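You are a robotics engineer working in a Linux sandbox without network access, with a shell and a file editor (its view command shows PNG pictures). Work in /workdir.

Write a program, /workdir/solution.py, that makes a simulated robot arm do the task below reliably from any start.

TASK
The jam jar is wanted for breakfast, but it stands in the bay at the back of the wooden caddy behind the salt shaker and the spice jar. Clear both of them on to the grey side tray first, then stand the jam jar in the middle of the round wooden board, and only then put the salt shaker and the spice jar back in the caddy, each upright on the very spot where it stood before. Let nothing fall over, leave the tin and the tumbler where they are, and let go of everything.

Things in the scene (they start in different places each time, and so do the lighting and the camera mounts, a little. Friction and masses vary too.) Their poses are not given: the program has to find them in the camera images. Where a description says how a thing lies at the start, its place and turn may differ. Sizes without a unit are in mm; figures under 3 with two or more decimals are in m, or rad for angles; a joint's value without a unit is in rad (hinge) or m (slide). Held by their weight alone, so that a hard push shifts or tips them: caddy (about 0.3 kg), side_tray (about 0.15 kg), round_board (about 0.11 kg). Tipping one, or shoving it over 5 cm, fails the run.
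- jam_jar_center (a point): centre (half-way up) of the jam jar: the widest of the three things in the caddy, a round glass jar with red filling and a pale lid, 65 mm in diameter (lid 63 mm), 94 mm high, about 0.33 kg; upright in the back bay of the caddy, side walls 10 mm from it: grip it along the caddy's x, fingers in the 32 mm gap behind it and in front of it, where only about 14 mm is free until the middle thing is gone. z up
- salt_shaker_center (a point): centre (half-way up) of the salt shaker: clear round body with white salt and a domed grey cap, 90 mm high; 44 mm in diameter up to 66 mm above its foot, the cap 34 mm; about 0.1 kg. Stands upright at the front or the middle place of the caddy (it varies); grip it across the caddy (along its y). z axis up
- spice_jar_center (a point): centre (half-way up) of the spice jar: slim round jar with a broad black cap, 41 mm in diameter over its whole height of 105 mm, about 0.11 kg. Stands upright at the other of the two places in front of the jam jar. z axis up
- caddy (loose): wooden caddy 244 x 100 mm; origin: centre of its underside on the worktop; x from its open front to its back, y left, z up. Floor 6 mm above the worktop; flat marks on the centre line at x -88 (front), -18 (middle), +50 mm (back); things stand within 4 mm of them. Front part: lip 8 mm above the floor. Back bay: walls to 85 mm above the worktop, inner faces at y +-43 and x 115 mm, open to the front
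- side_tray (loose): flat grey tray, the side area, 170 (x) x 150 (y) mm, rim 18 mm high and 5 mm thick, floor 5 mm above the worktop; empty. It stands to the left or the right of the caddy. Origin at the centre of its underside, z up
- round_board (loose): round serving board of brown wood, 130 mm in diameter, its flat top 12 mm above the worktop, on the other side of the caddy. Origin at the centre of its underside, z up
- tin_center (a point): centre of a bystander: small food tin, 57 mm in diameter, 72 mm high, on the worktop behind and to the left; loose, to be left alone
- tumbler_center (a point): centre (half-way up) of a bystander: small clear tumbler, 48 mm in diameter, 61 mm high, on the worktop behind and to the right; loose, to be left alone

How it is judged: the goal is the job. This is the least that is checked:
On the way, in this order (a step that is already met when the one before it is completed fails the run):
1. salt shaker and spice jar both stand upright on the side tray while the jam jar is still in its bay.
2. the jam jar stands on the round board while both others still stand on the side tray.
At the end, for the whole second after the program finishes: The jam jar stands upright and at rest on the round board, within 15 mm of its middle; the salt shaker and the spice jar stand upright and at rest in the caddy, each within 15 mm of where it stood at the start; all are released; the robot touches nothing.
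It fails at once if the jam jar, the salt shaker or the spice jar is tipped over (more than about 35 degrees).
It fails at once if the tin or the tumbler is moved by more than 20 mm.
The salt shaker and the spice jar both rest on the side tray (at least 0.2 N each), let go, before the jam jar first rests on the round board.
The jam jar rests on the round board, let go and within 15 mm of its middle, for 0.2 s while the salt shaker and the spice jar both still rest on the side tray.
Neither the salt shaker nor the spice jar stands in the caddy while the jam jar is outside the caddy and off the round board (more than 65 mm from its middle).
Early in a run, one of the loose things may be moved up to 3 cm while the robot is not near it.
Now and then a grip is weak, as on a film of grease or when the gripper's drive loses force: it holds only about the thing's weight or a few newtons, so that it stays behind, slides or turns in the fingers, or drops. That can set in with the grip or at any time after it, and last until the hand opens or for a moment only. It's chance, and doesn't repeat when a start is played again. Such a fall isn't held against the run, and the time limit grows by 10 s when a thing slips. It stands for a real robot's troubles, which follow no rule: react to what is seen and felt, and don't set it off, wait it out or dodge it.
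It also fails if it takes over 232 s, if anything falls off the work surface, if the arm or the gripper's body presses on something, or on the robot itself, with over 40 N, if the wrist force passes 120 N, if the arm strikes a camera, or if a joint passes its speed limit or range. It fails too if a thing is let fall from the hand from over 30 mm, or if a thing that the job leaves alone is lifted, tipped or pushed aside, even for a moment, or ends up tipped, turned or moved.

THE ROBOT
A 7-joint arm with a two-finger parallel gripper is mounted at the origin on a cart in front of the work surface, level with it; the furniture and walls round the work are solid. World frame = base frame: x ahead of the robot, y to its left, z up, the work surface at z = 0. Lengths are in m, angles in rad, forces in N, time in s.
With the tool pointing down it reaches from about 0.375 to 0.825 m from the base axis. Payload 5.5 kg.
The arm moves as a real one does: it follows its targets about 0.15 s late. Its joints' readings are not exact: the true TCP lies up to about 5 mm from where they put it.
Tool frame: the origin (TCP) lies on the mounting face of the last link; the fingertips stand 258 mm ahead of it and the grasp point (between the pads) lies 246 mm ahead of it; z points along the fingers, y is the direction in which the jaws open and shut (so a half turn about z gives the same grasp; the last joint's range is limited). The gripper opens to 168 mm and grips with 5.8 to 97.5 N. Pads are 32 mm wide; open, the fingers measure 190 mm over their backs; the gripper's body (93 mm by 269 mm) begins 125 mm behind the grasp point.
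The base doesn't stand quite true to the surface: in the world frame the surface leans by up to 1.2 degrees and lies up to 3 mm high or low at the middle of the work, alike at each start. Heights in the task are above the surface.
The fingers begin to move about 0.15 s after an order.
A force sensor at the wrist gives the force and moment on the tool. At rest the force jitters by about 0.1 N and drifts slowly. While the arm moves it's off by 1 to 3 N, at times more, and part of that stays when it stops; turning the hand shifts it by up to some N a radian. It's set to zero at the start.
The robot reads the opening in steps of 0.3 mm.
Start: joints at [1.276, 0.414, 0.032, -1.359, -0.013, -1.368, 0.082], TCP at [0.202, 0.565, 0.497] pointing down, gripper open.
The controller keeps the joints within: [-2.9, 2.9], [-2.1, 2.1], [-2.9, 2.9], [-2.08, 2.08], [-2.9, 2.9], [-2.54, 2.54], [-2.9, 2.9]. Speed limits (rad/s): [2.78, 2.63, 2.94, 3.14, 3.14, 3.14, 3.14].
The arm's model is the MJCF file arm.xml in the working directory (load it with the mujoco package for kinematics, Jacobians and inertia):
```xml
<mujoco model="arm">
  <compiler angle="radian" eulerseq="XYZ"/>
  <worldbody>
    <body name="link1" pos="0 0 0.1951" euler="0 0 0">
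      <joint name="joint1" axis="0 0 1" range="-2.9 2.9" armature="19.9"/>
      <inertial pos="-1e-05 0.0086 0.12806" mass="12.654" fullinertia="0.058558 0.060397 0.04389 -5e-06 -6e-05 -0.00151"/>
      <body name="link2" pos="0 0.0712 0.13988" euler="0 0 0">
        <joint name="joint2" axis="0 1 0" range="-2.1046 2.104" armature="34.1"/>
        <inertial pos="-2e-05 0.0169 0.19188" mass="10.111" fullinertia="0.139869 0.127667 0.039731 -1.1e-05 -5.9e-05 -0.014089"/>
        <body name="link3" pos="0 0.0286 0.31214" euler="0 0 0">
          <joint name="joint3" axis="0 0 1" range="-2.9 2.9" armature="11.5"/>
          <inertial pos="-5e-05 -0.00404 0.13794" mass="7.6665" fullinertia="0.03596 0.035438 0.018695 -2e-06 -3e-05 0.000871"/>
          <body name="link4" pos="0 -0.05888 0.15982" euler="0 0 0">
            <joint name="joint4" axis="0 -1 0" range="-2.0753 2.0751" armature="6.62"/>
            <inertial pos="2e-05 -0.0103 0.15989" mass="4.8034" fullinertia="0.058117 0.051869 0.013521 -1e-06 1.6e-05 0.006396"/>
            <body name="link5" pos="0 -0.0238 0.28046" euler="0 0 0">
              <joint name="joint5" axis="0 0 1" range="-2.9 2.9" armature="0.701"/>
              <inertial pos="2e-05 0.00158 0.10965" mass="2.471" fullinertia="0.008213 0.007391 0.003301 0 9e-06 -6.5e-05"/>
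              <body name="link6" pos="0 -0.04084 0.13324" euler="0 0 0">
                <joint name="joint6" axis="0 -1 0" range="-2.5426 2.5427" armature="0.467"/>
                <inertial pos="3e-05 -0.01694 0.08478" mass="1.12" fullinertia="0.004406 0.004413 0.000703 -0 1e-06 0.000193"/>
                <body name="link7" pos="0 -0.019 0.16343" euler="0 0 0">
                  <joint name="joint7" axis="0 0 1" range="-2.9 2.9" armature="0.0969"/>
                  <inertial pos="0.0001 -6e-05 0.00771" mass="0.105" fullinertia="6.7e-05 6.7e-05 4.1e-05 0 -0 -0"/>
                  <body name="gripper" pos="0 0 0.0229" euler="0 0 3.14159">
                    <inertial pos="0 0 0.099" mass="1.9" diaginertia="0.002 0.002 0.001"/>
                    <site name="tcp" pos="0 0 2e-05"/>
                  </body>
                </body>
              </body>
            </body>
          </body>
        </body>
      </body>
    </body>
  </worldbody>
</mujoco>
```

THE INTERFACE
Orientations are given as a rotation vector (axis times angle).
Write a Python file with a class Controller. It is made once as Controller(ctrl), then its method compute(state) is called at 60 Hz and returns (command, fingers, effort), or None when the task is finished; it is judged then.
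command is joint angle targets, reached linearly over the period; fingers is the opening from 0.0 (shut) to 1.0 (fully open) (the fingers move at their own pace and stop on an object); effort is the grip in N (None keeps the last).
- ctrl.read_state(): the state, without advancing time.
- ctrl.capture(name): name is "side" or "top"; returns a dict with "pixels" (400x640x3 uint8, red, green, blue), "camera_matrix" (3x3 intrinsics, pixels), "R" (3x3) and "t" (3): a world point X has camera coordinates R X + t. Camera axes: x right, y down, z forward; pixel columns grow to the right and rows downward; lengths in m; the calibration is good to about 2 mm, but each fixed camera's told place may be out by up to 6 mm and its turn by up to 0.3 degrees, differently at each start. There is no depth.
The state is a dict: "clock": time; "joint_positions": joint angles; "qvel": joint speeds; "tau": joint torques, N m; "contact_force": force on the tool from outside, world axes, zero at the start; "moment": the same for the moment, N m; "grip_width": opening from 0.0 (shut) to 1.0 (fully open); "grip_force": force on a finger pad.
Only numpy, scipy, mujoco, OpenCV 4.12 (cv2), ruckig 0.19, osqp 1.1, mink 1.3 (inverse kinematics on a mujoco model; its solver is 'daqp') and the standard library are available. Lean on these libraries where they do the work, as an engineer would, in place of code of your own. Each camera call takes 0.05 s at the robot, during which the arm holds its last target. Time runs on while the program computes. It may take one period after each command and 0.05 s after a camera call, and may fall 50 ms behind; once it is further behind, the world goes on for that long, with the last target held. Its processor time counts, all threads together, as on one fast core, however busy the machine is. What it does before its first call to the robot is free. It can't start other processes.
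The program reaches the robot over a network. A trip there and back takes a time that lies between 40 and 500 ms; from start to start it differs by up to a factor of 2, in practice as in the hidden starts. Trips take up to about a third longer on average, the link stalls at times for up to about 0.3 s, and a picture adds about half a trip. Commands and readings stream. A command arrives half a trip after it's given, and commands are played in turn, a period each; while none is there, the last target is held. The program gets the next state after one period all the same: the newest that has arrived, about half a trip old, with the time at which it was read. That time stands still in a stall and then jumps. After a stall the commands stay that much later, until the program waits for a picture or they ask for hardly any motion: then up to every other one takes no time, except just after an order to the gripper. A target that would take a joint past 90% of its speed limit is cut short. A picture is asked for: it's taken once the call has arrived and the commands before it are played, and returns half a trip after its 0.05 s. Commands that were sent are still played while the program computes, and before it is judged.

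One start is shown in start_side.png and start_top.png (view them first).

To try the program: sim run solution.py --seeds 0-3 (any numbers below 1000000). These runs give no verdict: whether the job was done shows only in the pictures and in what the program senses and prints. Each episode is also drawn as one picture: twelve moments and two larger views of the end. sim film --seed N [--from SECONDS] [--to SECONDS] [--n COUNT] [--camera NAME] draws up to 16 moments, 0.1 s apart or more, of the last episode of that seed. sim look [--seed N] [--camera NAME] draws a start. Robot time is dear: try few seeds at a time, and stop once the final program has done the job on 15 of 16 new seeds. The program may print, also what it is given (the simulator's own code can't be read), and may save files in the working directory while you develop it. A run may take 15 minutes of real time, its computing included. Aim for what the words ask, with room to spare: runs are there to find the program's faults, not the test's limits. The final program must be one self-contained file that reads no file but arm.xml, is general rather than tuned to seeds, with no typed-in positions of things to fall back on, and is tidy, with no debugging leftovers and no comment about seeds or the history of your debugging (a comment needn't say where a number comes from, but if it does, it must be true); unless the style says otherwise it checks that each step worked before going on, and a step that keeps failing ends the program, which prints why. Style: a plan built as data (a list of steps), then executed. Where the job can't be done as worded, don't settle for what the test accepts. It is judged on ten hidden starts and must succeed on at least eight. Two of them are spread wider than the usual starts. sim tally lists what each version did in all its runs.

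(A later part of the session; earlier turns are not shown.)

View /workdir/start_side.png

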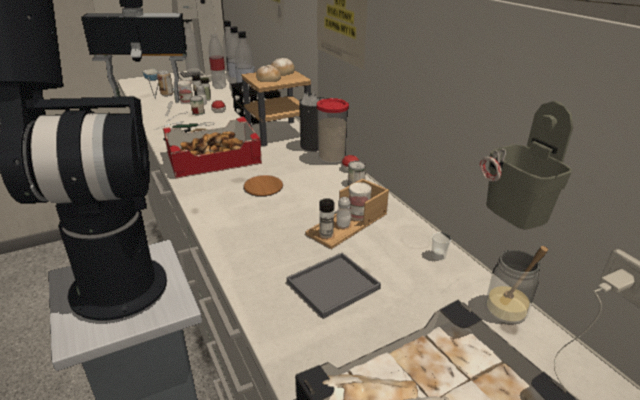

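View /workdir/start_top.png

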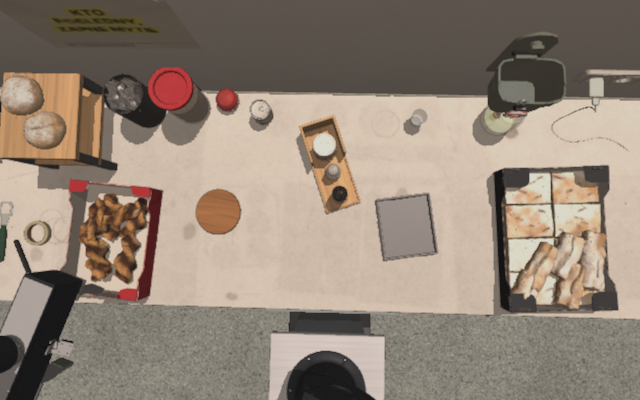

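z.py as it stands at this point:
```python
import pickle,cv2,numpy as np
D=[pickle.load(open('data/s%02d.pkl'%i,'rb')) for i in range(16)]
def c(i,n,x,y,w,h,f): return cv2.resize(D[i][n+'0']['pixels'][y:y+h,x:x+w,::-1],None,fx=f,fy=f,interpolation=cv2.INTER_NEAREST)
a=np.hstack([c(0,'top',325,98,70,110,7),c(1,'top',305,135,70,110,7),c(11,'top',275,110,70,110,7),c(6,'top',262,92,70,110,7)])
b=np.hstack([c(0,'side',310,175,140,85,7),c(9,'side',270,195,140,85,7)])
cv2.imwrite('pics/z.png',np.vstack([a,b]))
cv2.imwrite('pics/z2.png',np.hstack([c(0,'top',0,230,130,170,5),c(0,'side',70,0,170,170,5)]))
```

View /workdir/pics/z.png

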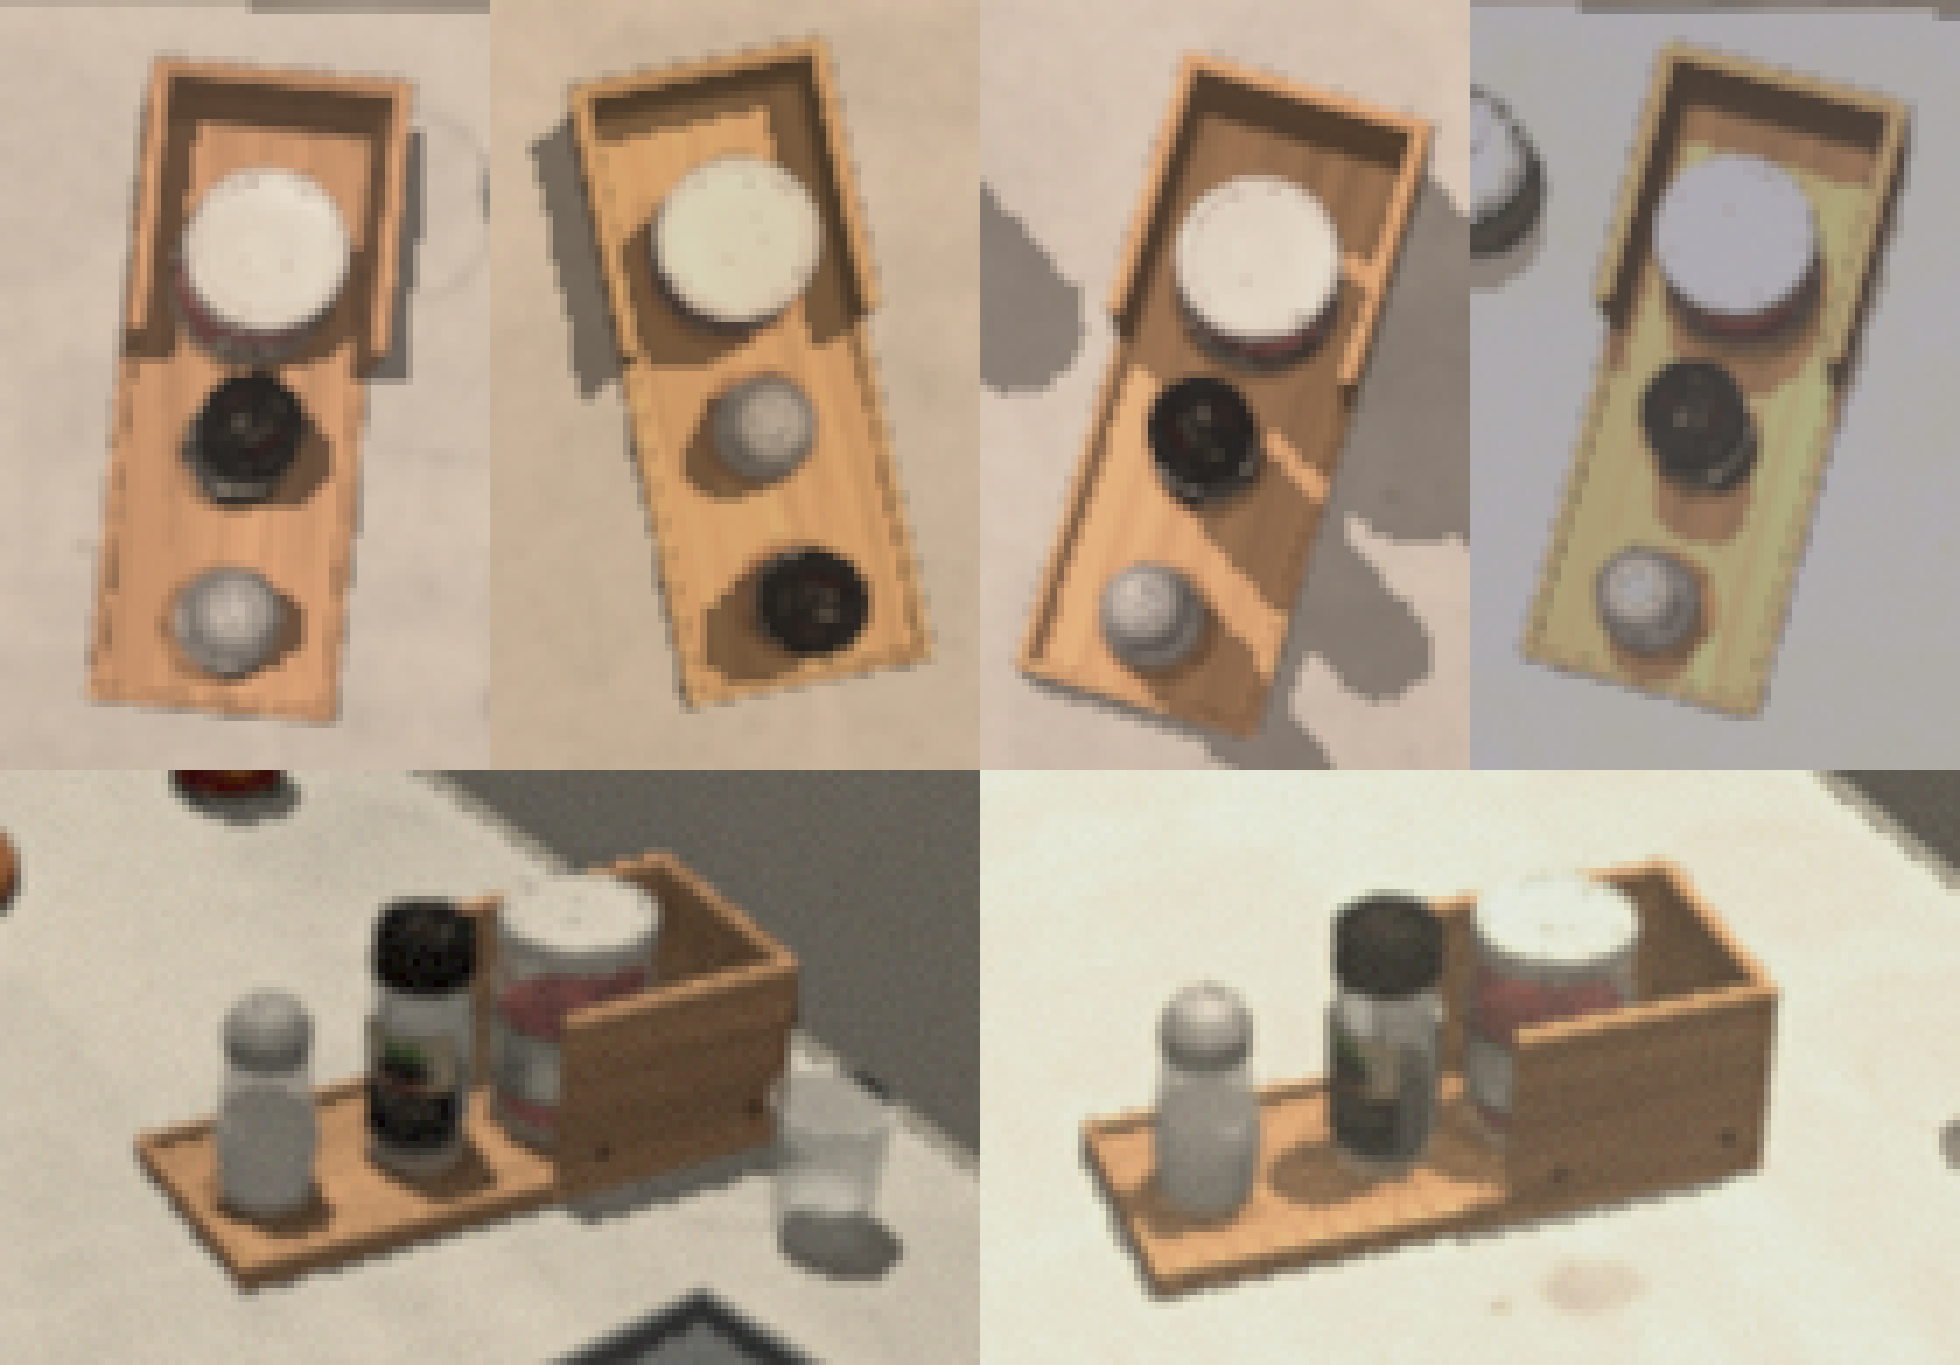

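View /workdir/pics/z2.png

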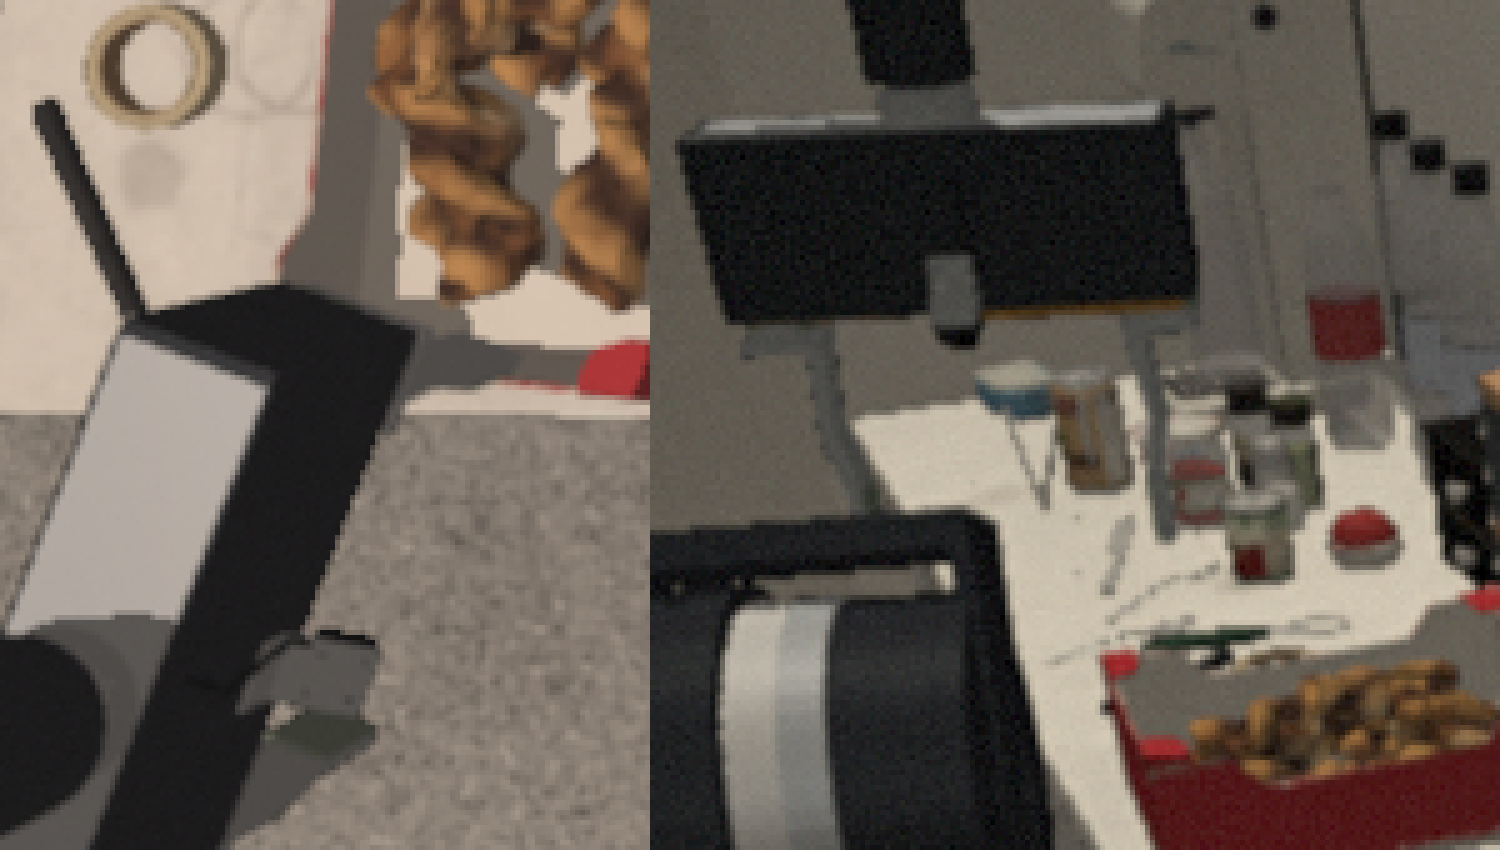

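```bash
cd /workdir; cat > base.py <<'E'
import numpy as np, mujoco, mink, pickle
from scipy.spatial.transform import Rotation as Rot
M=mujoco.MjModel.from_xml_path('arm.xml')
def down(yaw,tilt=0):
    # jaws axis along yaw
    y=np.array([np.cos(yaw),np.sin(yaw),0]);z=np.array([0,0,-1.]);return np.c_[np.cross(y,z),y,z]
class Kin:
    def __init__(s):
        s.c=mink.Configuration(M); s.t=mink.FrameTask('tcp','site',1.,.5); s.p=mink.PostureTask(M,[0,0,.02,0,0,0,0]); s.p.set_target(np.zeros(7)); s.l=[mink.ConfigurationLimit(M)]
    def fk(s,q):
        s.c.update(q);T=s.c.get_transform_frame_to_world('tcp','site').as_matrix();return T[:3,3]+T[:3,2]*.246,T[:3,:3]
    def ik(s,q,p,R,n=3):
        s.c.update(q);s.t.set_target(mink.SE3.from_rotation_and_translation(mink.SO3.from_matrix(R),p-R[:,2]*.246))
        for _ in range(n): s.c.integrate_inplace(mink.solve_ik(s.c,[s.t,s.p],1.,'daqp',1e-6,limits=s.l),1.)
        return s.c.q.copy()
class Base:
    def __init__(s,c):
        s.c=c;s.k=Kin();s.g=None;s.f=1.;s.e=20;s.log=[];s.pics=[];s.tag=''
    def compute(s,st):
        s.st=st
        if s.g is None: s.q=np.array(st['joint_positions']);s.p,s.R=s.k.fk(s.q);s.g=s.run()
        s.log.append((st,s.q.copy(),s.f,s.tag))
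        try: next(s.g)
        except StopIteration:
            pickle.dump((s.log,s.pics),open(s.out,'wb'));return None
        return s.q,s.f,s.e
    def wait(s,t):
        for _ in range(int(t*60)): yield
    def move(s,p,R=None,v=.25,stop=None,lin=False):
        p=np.array(p,float);R=s.R if R is None else R;p0,R0=s.p,s.R;w=Rot.from_matrix(R@R0.T).as_rotvec()
        T=max(np.linalg.norm(p-p0)/v*(1 if lin else 1.9),np.linalg.norm(w)*1.6,.5);n=int(T*60)
        for i in range(1,n+1):
            u=i/n
            if not lin:u=u**3*(10-15*u+6*u*u)
            s.p=p0+u*(p-p0);s.R=Rot.from_rotvec(w*u).as_matrix()@R0;s.q=s.k.ik(s.q,s.p,s.R);yield
            if stop and stop():return
    def snap(s):
        yield from s.wait(.7)
        s.pics.append((s.tag,s.c.capture('top'),s.c.capture('side'),s.c.read_state()));yield
E
cat > ex1.py <<'E'
exec(open('base.py').read())
class Controller(Base):
    out='data/ex1.pkl'
    def run(s):
        print(s.p,s.R)
        yield from s.snap()
        s.f=0
        Y=lambda a:Rot.from_rotvec([0,a,0]).as_matrix()
        X=lambda a:Rot.from_rotvec([a,0,0]).as_matrix()
        y0=np.arctan2(s.R[1,1],s.R[0,1]);print(y0)
        yield from s.move([.47,.25,.2],down(np.pi/2 if 0<y0 else -np.pi/2));R0=s.R
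        yield from s.move([.47,.1,.08]);yield from s.snap()
        yield from s.move([.55,.08,.08],Y(-.6)@R0);yield from s.snap()
        s.f=.5;yield from s.wait(1);yield from s.snap()
        s.f=0
        yield from s.move([.50,.08,.08],X(-.6)@R0);yield from s.snap()
        s.f=.5
        yield from s.move([.44,-.2,.08],Rot.from_rotvec([0,0,np.pi/2-.42]).as_matrix()@R0);yield from s.snap()
        s.f=0
        for xy in ([.42,-.3],[.42,.3],[.72,.05]):
            yield from s.move([*s.p[:2],.15],R0);yield from s.move([*xy,.15]);yield from s.move([*xy,.026]);yield from s.wait(.6)
            f0=s.st['contact_force'][2];s.tag='touch'
            yield from s.move([*xy,-.005],v=.006,lin=True,stop=lambda:s.st['contact_force'][2]-f0>5)
            print(xy,s.k.fk(s.st['joint_positions'])[0]-[0,0,.012],s.q);yield from s.wait(.5);s.tag=''
        yield from s.move([*s.p[:2],.05]);yield from s.wait(1)
E
sim run ex1.py --seeds 0
cat > tri.py <<'E'
import pickle,numpy as np
d=pickle.load(open('data/s00.pkl','rb'))
def bp(c,u,v,z):
    o=-c['R'].T@c['t'];r=c['R'].T@np.linalg.solve(c['camera_matrix'],[u,v,1]);return o+r*(z-o[2])/r[2]
print(bp(d['top0'],320,94,0),bp(d['top0'],220,94,0),bp(d['top0'],440,94,0),bp(d['top0'],320,310,0))
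E
python tri.py; ls pics
```

```text
seed 0: ran (53.15 s)
  peaks (forces smoothed over 0.04 s; joint_speed as a share of its limit): {'wrist_N': 89.25, 'joint_speed': 0.89}
  printed:
    [0.20208689 0.56467106 0.25000738] [[ 3.37010564e-01  9.41500799e-01 -3.53038504e-04]
     [ 9.41500375e-01 -3.37010747e-01 -8.94194959e-04]
     [-9.60863039e-04 -3.10327367e-05 -9.99999538e-01]]
    -0.3437400990162645
    [0.42, -0.3] [ 0.4199682  -0.30003145 -0.00539301] [-5.37386373e-01  5.26753300e-01  1.35496889e-12 -1.88088654e+00
     -1.33836873e-12 -7.33952809e-01 -5.37383719e-01]
    [0.42, 0.3] [ 0.41988122  0.30027686 -0.00113647] [ 7.03112599e-01  5.19659573e-01  1.23660514e-12 -1.87849883e+00
     -1.19523534e-12 -7.43434251e-01  7.03115253e-01]
    [0.72, 0.05] [ 0.71998976  0.0495656  -0.00262761] [ 1.28558532e-01  8.66035406e-01 -2.21404292e-13 -1.21530089e+00
      2.29337444e-13 -1.06025636e+00  1.28561185e-01]
seed 0 drawn, picture: /workdir/pics/film_17_0.png
1 run
[0.842315 0.026654 0.      ] [0.84197724 0.312957   0.        ] [ 0.84271928 -0.31602794  0.        ] [0.23203931 0.02493473 0.        ]
film_17_0.png
look_1.png
m_side.png
m_top.png
z.png
z2.png
```

View /workdir/pics/film_17_0.png

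```bash
cd /workdir; cat > v1.py <<'E'
exec(open('base.py').read())
import cv2
log,pics=pickle.load(open('data/ex1.pkl','rb'));k=Kin()
def pr(c,X):
    x=c['camera_matrix']@(c['R']@X+c['t']);return x[:2]/x[2]
rows=[[],[]]
for tag,t,s,st in pics[1:]:
    p,R=k.fk(st['joint_positions']);tip=p+R[:,2]*.012
    for r,c in zip(rows,(t,s)):
        u=pr(c,tip);x0,y0=int(u[0])-48,int(u[1])-(30 if c is t else 95)
        im=cv2.resize(c['pixels'][y0:y0+120,x0:x0+96,::-1],None,fx=4,fy=4,interpolation=cv2.INTER_CUBIC)
        cv2.circle(im,tuple(((u-[x0,y0]+.5)*4).astype(int)),2,(0,0,255),-1);r.append(im)
cv2.imwrite('pics/z.png',np.vstack([np.hstack(r) for r in rows]))
try: import matplotlib;print('mpl')
except Exception as e:print(e)
for i,(st,q,f,tag) in enumerate(log):
    if i%(8 if tag else 30)==0: print(i,tag,round(st['clock'],2),np.round(k.fk(q)[0]*1e3,1),np.round(k.fk(st['joint_positions'])[0][2]*1e3,1),np.round(st['contact_force'],1),round(st['grip_width'],2),round(st['grip_force'],1))
E
python v1.py
```

View /workdir/pics/z.png

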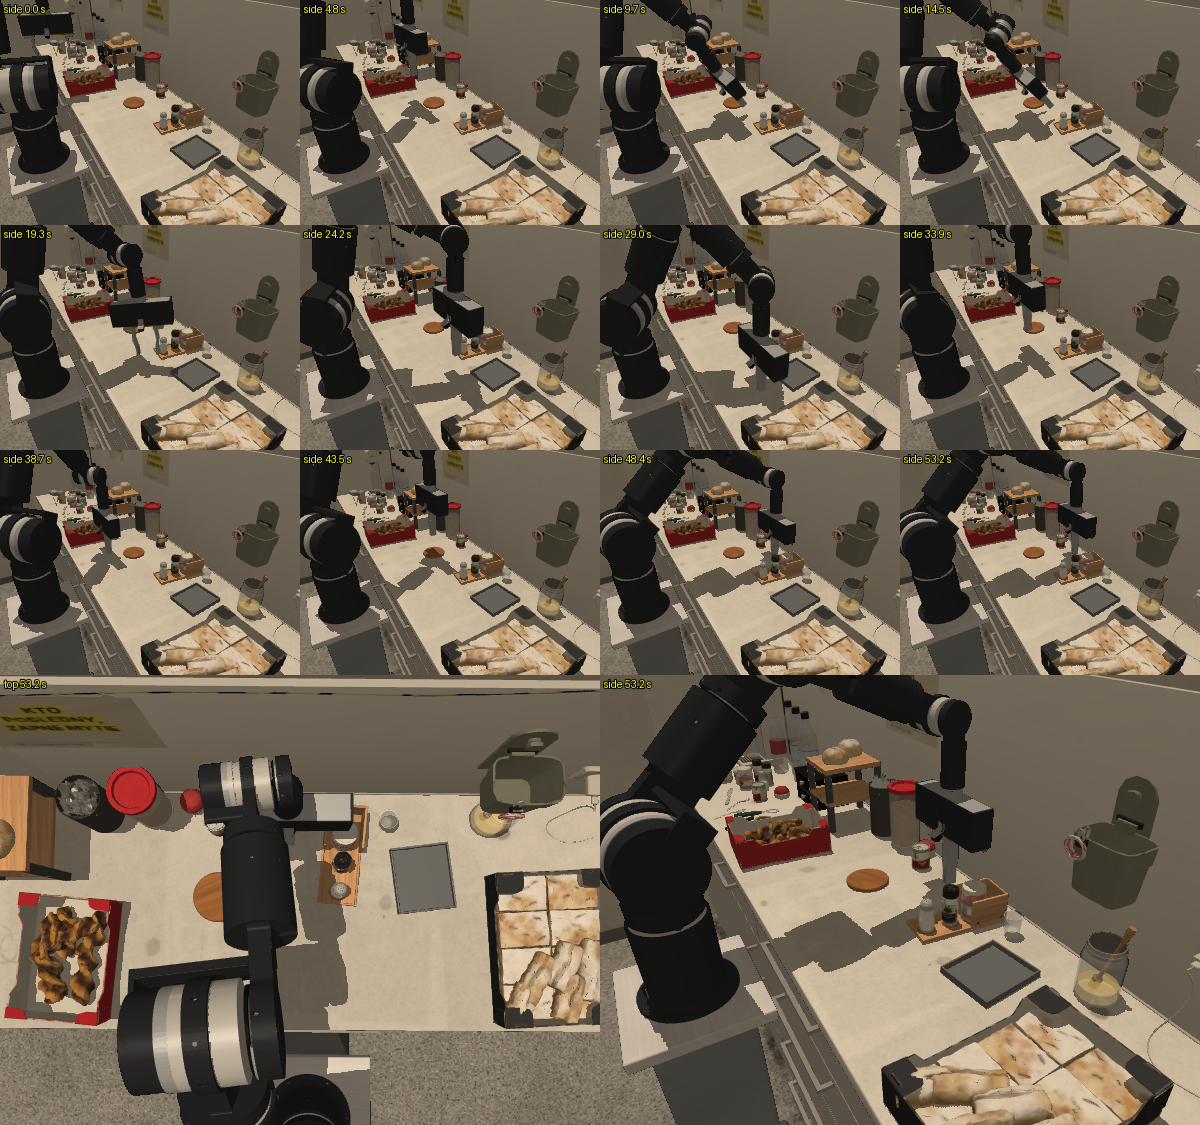

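```text
No module named 'matplotlib'
0  0.0 [202.1 564.7 250. ] 250.0 [0. 0. 0.] 1.0 0.0
30  0.32 [202.1 564.7 250. ] 250.0 [-0.  -0.1  0.1] 1.0 0.0
60  2.04 [203.8 562.7 249.7] 250.0 [ 0.  -0.1 -0. ] 1.0 0.0
90  2.54 [229.4 532.5 244.9] 250.6 [-0.3  0.4  0.4] 0.72 0.0
120  3.04 [290.6 460.7 233.5] 245.2 [0.3 0.3 0.8] 0.07 0.0
150  3.54 [368.9 368.8 218.9] 234.0 [ 3.  -1.1 -1.4] 0.0 0.0
180  4.04 [434.7 291.5 206.6] 219.8 [ 4.4 -3.   0.7] 0.0 0.0
210  4.54 [466.5 254.1 200.7] 209.9 [ 6.4 -4.1 -0.4] 0.0 0.0
240  5.04 [470.  249.  199.2] 200.6 [ 5.9 -6.3 -0.3] 0.0 0.0
270  5.54 [470.  192.6 154.1] 200.0 [ 5.8 -5.4  0.8] 0.0 0.0
300  6.04 [470.  111.   88.8] 154.8 [ 6.6 -5.8  0.7] 0.0 0.0
330  6.54 [470. 100.  80.] 91.4 [ 5.1 -7.4 -0.5] 0.0 0.0
360  7.04 [470. 100.  80.] 80.4 [ 5.7 -5.7  0.1] 0.0 0.0
390  8.77 [509.6  90.6  80.3] 79.9 [ 6.1 -5.8  0. ] 0.0 0.0
420  9.27 [555.2  81.2  80.5] 77.6 [ 6.8 -5.5  3.1] 0.0 0.0
450  9.77 [555.2  81.2  80.5] 75.1 [ 5.3 -5.8  4. ] 0.0 0.0
480  11.49 [555.2  81.2  80.5] 80.4 [ 4.8 -5.9  3.9] 0.0 0.0
510  11.99 [555.2  81.2  80.5] 80.6 [ 4.9 -5.8  4.3] 0.31 0.0
540  12.49 [555.2  81.2  80.5] 80.5 [ 5.  -5.8  4.2] 0.5 0.0
570  14.22 [554.9  81.1  80.4] 80.5 [ 4.9 -5.9  4.1] 0.5 0.0
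600  14.72 [531.9  80.7  80.3] 80.8 [ 4.8 -5.8  3.8] 0.46 0.0
630  15.22 [502.4  80.   80. ] 68.2 [ 7.  -6.2  4.1] 0.0 0.0
660  15.72 [500.  80.  80.] 78.4 [ 7.2 -6.4  0.2] 0.0 0.0
690  17.44 [500.  80.  80.] 80.0 [ 5.9 -6.6 -0.6] 0.0 0.0
720  17.94 [494.   52.1  80. ] 80.0 [ 5.9 -6.6 -0.5] 0.01 0.0
750  18.44 [472.9 -47.8  80.1] 78.8 [ 5.1 -4.  -0.6] 0.5 0.0
780  18.94 [ 449.2 -157.1   80. ] 79.9 [ 4.8 -1.  -0.8] 0.5 0.0
810  19.44 [ 440.1 -199.4   80. ] 81.4 [ 1.3 -1.1 -0.6] 0.5 0.0
840  19.94 [ 440. -200.   80.] 80.8 [ 0.3 -0.7 -0. ] 0.5 0.0
870  21.67 [ 440.  -200.    80.3] 80.0 [ 0.7  0.1 -0.2] 0.5 0.0
900  22.17 [ 440. -200.   97.] 80.1 [ 0.5  0.1 -0.3] 0.39 0.0
930  22.67 [ 440. -200.  131.] 93.9 [ 2.3 -0.7 -0.1] 0.0 0.0
960  23.17 [ 440.  -200.   149.4] 127.8 [ 4.2 -3.1  0.1] 0.0 0.0
990  23.67 [ 433.2 -234.   150. ] 147.1 [ 5.  -5.7 -0.2] 0.0 0.0
1020  24.17 [ 420.  -300.   149.8] 152.8 [ 5.9 -4.7  0.4] 0.0 0.0
1050  24.67 [ 420.  -300.    67.7] 150.1 [ 5.4 -5.9  0.3] 0.0 0.0
1080  25.17 [ 420. -300.   26.] 72.8 [ 5.9 -6.5 -0.2] 0.0 0.0
1112 touch 25.7 [ 420.  -300.    25.7] 26.4 [ 5.7 -6.   0.4] 0.0 0.0
1120 touch 25.83 [ 420.  -300.    24.9] 26.3 [ 5.8 -6.   0.3] 0.0 0.0
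1128 touch 25.97 [ 420.  -300.    24.1] 26.2 [ 5.6 -5.9  0.4] 0.0 0.0
1136 touch 26.1 [ 420.  -300.    23.3] 26.1 [ 5.7 -5.9  0.5] 0.0 0.0
1144 touch 26.23 [ 420.  -300.    22.5] 26.1 [ 5.7 -6.1  0.2] 0.0 0.0
1152 touch 26.37 [ 420.  -300.    21.7] 25.7 [ 5.7 -6.3  0.3] 0.0 0.0
1160 touch 26.5 [ 420.  -300.    20.9] 24.6 [ 5.6 -5.9  0.3] 0.0 0.0
1168 touch 26.63 [ 420.  -300.    20.1] 23.3 [ 5.6 -5.8 -0.1] 0.0 0.0
1176 touch 26.77 [ 420.  -300.    19.3] 22.3 [ 5.8 -6.2 -0.1] 0.0 0.0
1184 touch 26.9 [ 420.  -300.    18.5] 21.6 [ 5.6 -6.1  0.1] 0.0 0.0
1192 touch 27.03 [ 420.  -300.    17.7] 20.7 [ 5.8 -6.1  0.4] 0.0 0.0
1200 touch 27.17 [ 420.  -300.    16.9] 19.9 [ 5.8 -6.   0.1] 0.0 0.0
1208 touch 27.3 [ 420.  -300.    16.1] 19.1 [ 6.1 -5.9 -0.2] 0.0 0.0
1216 touch 27.43 [ 420.  -300.    15.3] 18.3 [ 6.  -5.9  0.2] 0.0 0.0
1224 touch 27.57 [ 420.  -300.    14.5] 17.5 [ 5.8 -5.8  0.3] 0.0 0.0
1232 touch 27.7 [ 420.  -300.    13.7] 16.7 [ 5.8 -5.9  0. ] 0.0 0.0
1240 touch 27.83 [ 420.  -300.    12.9] 16.0 [ 5.5 -5.7  0. ] 0.0 0.0
1248 touch 27.97 [ 420.  -300.    12.1] 15.1 [ 5.6 -6.1  0. ] 0.0 0.0
1256 touch 28.1 [ 420.  -300.    11.3] 14.3 [ 5.9 -5.9  0.2] 0.0 0.0
1264 touch 28.23 [ 420.  -300.    10.4] 13.5 [ 5.6 -5.9  0. ] 0.0 0.0
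1272 touch 28.37 [ 420.  -300.     9.6] 12.7 [ 5.7 -5.8  0.3] 0.0 0.0
1280 touch 28.5 [ 420.  -300.     8.8] 12.0 [ 5.7 -6.1  0.1] 0.0 0.0
1288 touch 28.63 [ 420. -300.    8.] 11.1 [ 6.  -5.9  0.1] 0.0 0.0
1296 touch 28.77 [ 420.  -300.     7.2] 10.3 [ 5.8 -5.9  0.2] 0.0 0.0
1304 touch 28.9 [ 420.  -300.     6.4] 9.5 [ 5.7 -6.   0.2] 0.0 0.0
1312 touch 29.03 [ 420.  -300.     5.6] 8.7 [ 5.8 -5.9  0.2] 0.0 0.0
1320 touch 29.17 [ 420.  -300.     4.8] 8.0 [ 5.9 -6.2  0.1] 0.0 0.0
1328 touch 29.3 [ 420. -300.    4.] 7.1 [ 5.7 -6.   0.1] 0.0 0.0
1336 touch 29.43 [ 420.  -300.     3.4] 6.6 [ 5.  -2.9 28.6] 0.0 14.2
1344 touch 29.57 [ 420.  -300.     3.4] 6.5 [ 2.3 -0.5 35.9] 0.0 18.0
1352 touch 29.7 [ 420.  -300.     3.4] 6.5 [ 0.3  3.6 61.5] 0.0 30.8
1360 touch 29.83 [ 420.  -300.     3.4] 6.4 [-1.6  7.1 83.2] 0.0 41.6
1380  30.15 [ 420.  -300.    17.5] 6.4 [-3.   8.4 87.7] 0.0 43.8
1410  30.67 [ 420.  -300.   125.5] 6.4 [-2.9  8.2 85.3] 0.0 42.6
1440  31.17 [ 420.  -299.7  150. ] 81.6 [ 5.7 -5.7 -0.4] 0.0 0.0
1470  31.67 [ 420. -285.  150.] 147.7 [ 6.  -5.9  0.4] 0.0 0.0
1500  32.17 [ 420.  -233.8  150. ] 150.6 [ 5.5 -6.   0.7] 0.0 0.0
1530  32.67 [ 420.  -143.4  150. ] 150.1 [ 5.7 -6.8 -0.4] 0.0 0.0
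1560  33.17 [420.  -26.7 150. ] 150.2 [ 6.9 -5.8  0.3] 0.0 0.0
1590  33.67 [420.   94.9 150. ] 150.4 [ 6.3 -6.4  1.1] 0.0 0.0
1620  34.17 [420.  198.9 150. ] 151.0 [ 5.  -6.6 -0.1] 0.0 0.0
1650  34.67 [420.  267.9 150. ] 151.0 [ 5.9 -5.5  1. ] 0.0 0.0
1680  35.17 [420.  296.9 150. ] 150.2 [ 6.  -5.9  0.1] 0.0 0.0
1710  35.67 [420. 300. 148.] 150.0 [ 5.9 -5.8  0.2] 0.0 0.0
1740  36.17 [420.  300.   53.1] 148.8 [ 5.1 -6.6  1.4] 0.0 0.0
1770  36.67 [420. 300.  26.] 57.5 [ 6.2 -6.1 -1.3] 0.0 0.0
1800 touch 37.17 [420.  300.   25.5] 26.2 [ 5.8 -6.   0.2] 0.0 0.0
1808 touch 37.3 [420.  300.   24.7] 26.0 [ 5.9 -6.2  0.1] 0.0 0.0
1816 touch 37.43 [420.  300.   23.9] 25.9 [ 5.9 -6.1  0.3] 0.0 0.0
1824 touch 37.57 [420.  300.   23.1] 25.9 [ 5.8 -6.2  0. ] 0.0 0.0
1832 touch 37.7 [420.  300.   22.3] 25.8 [ 5.7 -6.2  0.1] 0.0 0.0
1840 touch 37.83 [420.  300.   21.5] 25.6 [ 5.7 -6.   0.3] 0.0 0.0
1848 touch 37.97 [420.  300.   20.7] 25.0 [ 5.8 -5.9  0.2] 0.0 0.0
1856 touch 38.1 [420.  300.   19.9] 23.5 [ 6.  -6.2  0.6] 0.0 0.0
1864 touch 38.23 [420.  300.   19.1] 22.3 [ 5.9 -6.2  0.3] 0.0 0.0
1872 touch 38.37 [420.  300.   18.3] 21.4 [ 6.1 -6.1  0.3] 0.0 0.0
1880 touch 38.5 [420.  300.   17.5] 20.6 [ 5.9 -6.   0.2] 0.0 0.0
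1888 touch 38.63 [420.  300.   16.7] 19.8 [ 5.6 -5.7 -0. ] 0.0 0.0
1896 touch 38.77 [420.  300.   15.9] 19.0 [ 6.  -5.9  0.1] 0.0 0.0
1904 touch 38.9 [420.  300.   15.1] 18.1 [ 5.9 -6.   0.3] 0.0 0.0
1912 touch 39.03 [420.  300.   14.3] 17.3 [ 5.9 -5.9  0. ] 0.0 0.0
1920 touch 39.17 [420.  300.   13.5] 16.5 [ 5.6 -5.5  0.1] 0.0 0.0
1928 touch 39.3 [420.  300.   12.7] 15.7 [ 5.7 -5.8  0.1] 0.0 0.0
1936 touch 39.43 [420.  300.   11.9] 14.9 [ 5.8 -5.9  0.3] 0.0 0.0
1944 touch 39.57 [420.  300.   11.1] 14.1 [ 5.7 -5.7  0.1] 0.0 0.0
1952 touch 39.7 [420.  300.   10.2] 13.3 [ 6.  -5.8  0.3] 0.0 0.0
1960 touch 39.83 [420.  300.    9.4] 12.5 [ 6.  -5.8  0.2] 0.0 0.0
1968 touch 39.97 [420.  300.    8.6] 11.7 [ 5.7 -5.8  0.1] 0.0 0.0
1976 touch 40.1 [420.  300.    7.8] 10.9 [ 5.6 -5.9  0.1] 0.0 0.1
1984 touch 40.23 [420.  300.    7.7] 10.8 [ 0.2 -7.2 32. ] 0.0 16.0
1992 touch 40.37 [420.  300.    7.7] 10.8 [-3.8 -7.7 55.1] 0.0 27.5
2000 touch 40.5 [420.  300.    7.7] 10.7 [-7.7 -8.6 75. ] 0.0 37.5
2010  40.67 [420.  300.    7.9] 10.7 [-11.5 -10.1  87. ] 0.0 43.6
2040  41.17 [420. 300.  83.] 10.7 [-11.7 -10.1  87.2] 0.0 43.6
2070  41.67 [420. 300. 150.] 75.3 [ 5.9 -6.4 -0.1] 0.0 0.0
2100  42.17 [430.  291.7 150. ] 147.4 [ 6.  -6.   0.4] 0.0 0.0
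2130  42.67 [482.1 248.2 150. ] 151.7 [ 5.8 -5.9  0.5] 0.0 0.0
2160  43.17 [570. 175. 150.] 150.1 [ 6.  -4.5 -0.2] 0.0 0.0
2190  43.67 [657.9 101.8 150. ] 150.2 [ 6.8 -6.8  0.2] 0.0 0.0
2220  44.17 [710.   58.3 150. ] 149.8 [ 6.3 -5.4  0.5] 0.0 0.0
2250  44.67 [720.  50. 150.] 149.1 [ 6.5 -6.4  0.1] 0.0 0.0
2280  45.17 [720.   50.   75.6] 150.2 [ 5.5 -6.1 -0.1] 0.0 0.0
2310  45.67 [720.  50.  26.] 80.0 [ 5.3 -5.8 -0.7] 0.0 0.0
2340  46.17 [720.  50.  26.] 26.4 [ 5.8 -5.9  0.2] 0.0 0.0
2344 touch 46.23 [720.   50.   25.7] 26.3 [ 5.7 -5.9  0.2] 0.0 0.0
2352 touch 46.37 [720.   50.   24.9] 26.1 [ 5.7 -5.9  0.1] 0.0 0.0
2360 touch 46.5 [720.   50.   24.1] 26.0 [ 5.5 -6.  -0.1] 0.0 0.0
2368 touch 46.63 [720.   50.   23.3] 26.0 [ 5.7 -6.   0.2] 0.0 0.0
2376 touch 46.77 [720.   50.   22.5] 25.8 [ 5.6 -5.9  0.2] 0.0 0.0
2384 touch 46.9 [720.   50.   21.7] 25.6 [ 5.8 -5.9  0.1] 0.0 0.0
2392 touch 47.03 [720.   50.   20.9] 25.2 [ 5.8 -5.8  0.3] 0.0 0.0
2400 touch 47.17 [720.   50.   20.1] 23.8 [ 5.8 -5.8  0.3] 0.0 0.0
2408 touch 47.3 [720.   50.   19.3] 22.5 [ 5.7 -5.8  0.2] 0.0 0.0
2416 touch 47.43 [720.   50.   18.5] 21.6 [ 5.9 -5.8  0.2] 0.0 0.0
2424 touch 47.57 [720.   50.   17.7] 20.8 [ 5.8 -5.8  0.1] 0.0 0.0
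2432 touch 47.7 [720.   50.   16.9] 20.0 [ 5.6 -6.   0.2] 0.0 0.0
2440 touch 47.83 [720.   50.   16.1] 19.2 [ 5.8 -5.8  0.1] 0.0 0.0
2448 touch 47.97 [720.   50.   15.3] 18.4 [ 6.1 -5.8  0.2] 0.0 0.0
2456 touch 48.1 [720.   50.   14.5] 17.6 [ 6.  -5.9 -0.1] 0.0 0.0
2464 touch 48.23 [720.   50.   13.7] 16.8 [ 5.6 -6.1  0.1] 0.0 0.0
2472 touch 48.37 [720.   50.   12.9] 16.0 [ 5.8 -5.9  0.1] 0.0 0.0
2480 touch 48.5 [720.   50.   12.1] 15.2 [ 5.7 -6.   0.4] 0.0 0.0
2488 touch 48.63 [720.   50.   11.3] 14.4 [ 5.9 -6.2  0.2] 0.0 0.0
2496 touch 48.77 [720.   50.   10.4] 13.5 [ 5.8 -5.9  0.1] 0.0 0.0
2504 touch 48.9 [720.   50.    9.6] 12.7 [ 5.8 -5.8  0.3] 0.0 0.0
2512 touch 49.03 [720.   50.    8.8] 12.0 [ 6.  -6.   0.4] 0.0 0.0
2520 touch 49.17 [720.  50.   8.] 11.1 [ 5.5 -5.7  0.4] 0.0 0.0
2528 touch 49.3 [720.   50.    7.2] 10.3 [ 6.  -5.8  0.5] 0.0 0.0
2536 touch 49.43 [720.   50.    6.4] 9.5 [ 5.7 -6.   0.3] 0.0 0.0
2544 touch 49.57 [720.   50.    6.2] 9.4 [ 3.4 -3.9 15.5] 0.0 7.6
2552 touch 49.7 [720.   50.    6.2] 9.4 [-0.7 -3.5 26.3] 0.0 13.1
2560 touch 49.83 [720.   50.    6.2] 9.3 [-3.5 -2.8 36. ] 0.0 17.9
2568 touch 49.97 [720.   50.    6.2] 9.3 [-5.9 -2.3 42.9] 0.0 21.4
2580  50.17 [720.   50.   20.1] 9.3 [-5.9 -2.2 42.9] 0.0 21.4
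2610  50.67 [720.  50.  50.] 13.1 [ 5.1 -4.6 -2. ] 0.0 0.0
2640  51.17 [720.  50.  50.] 50.8 [ 5.8 -6.   0. ] 0.0 0.0
```

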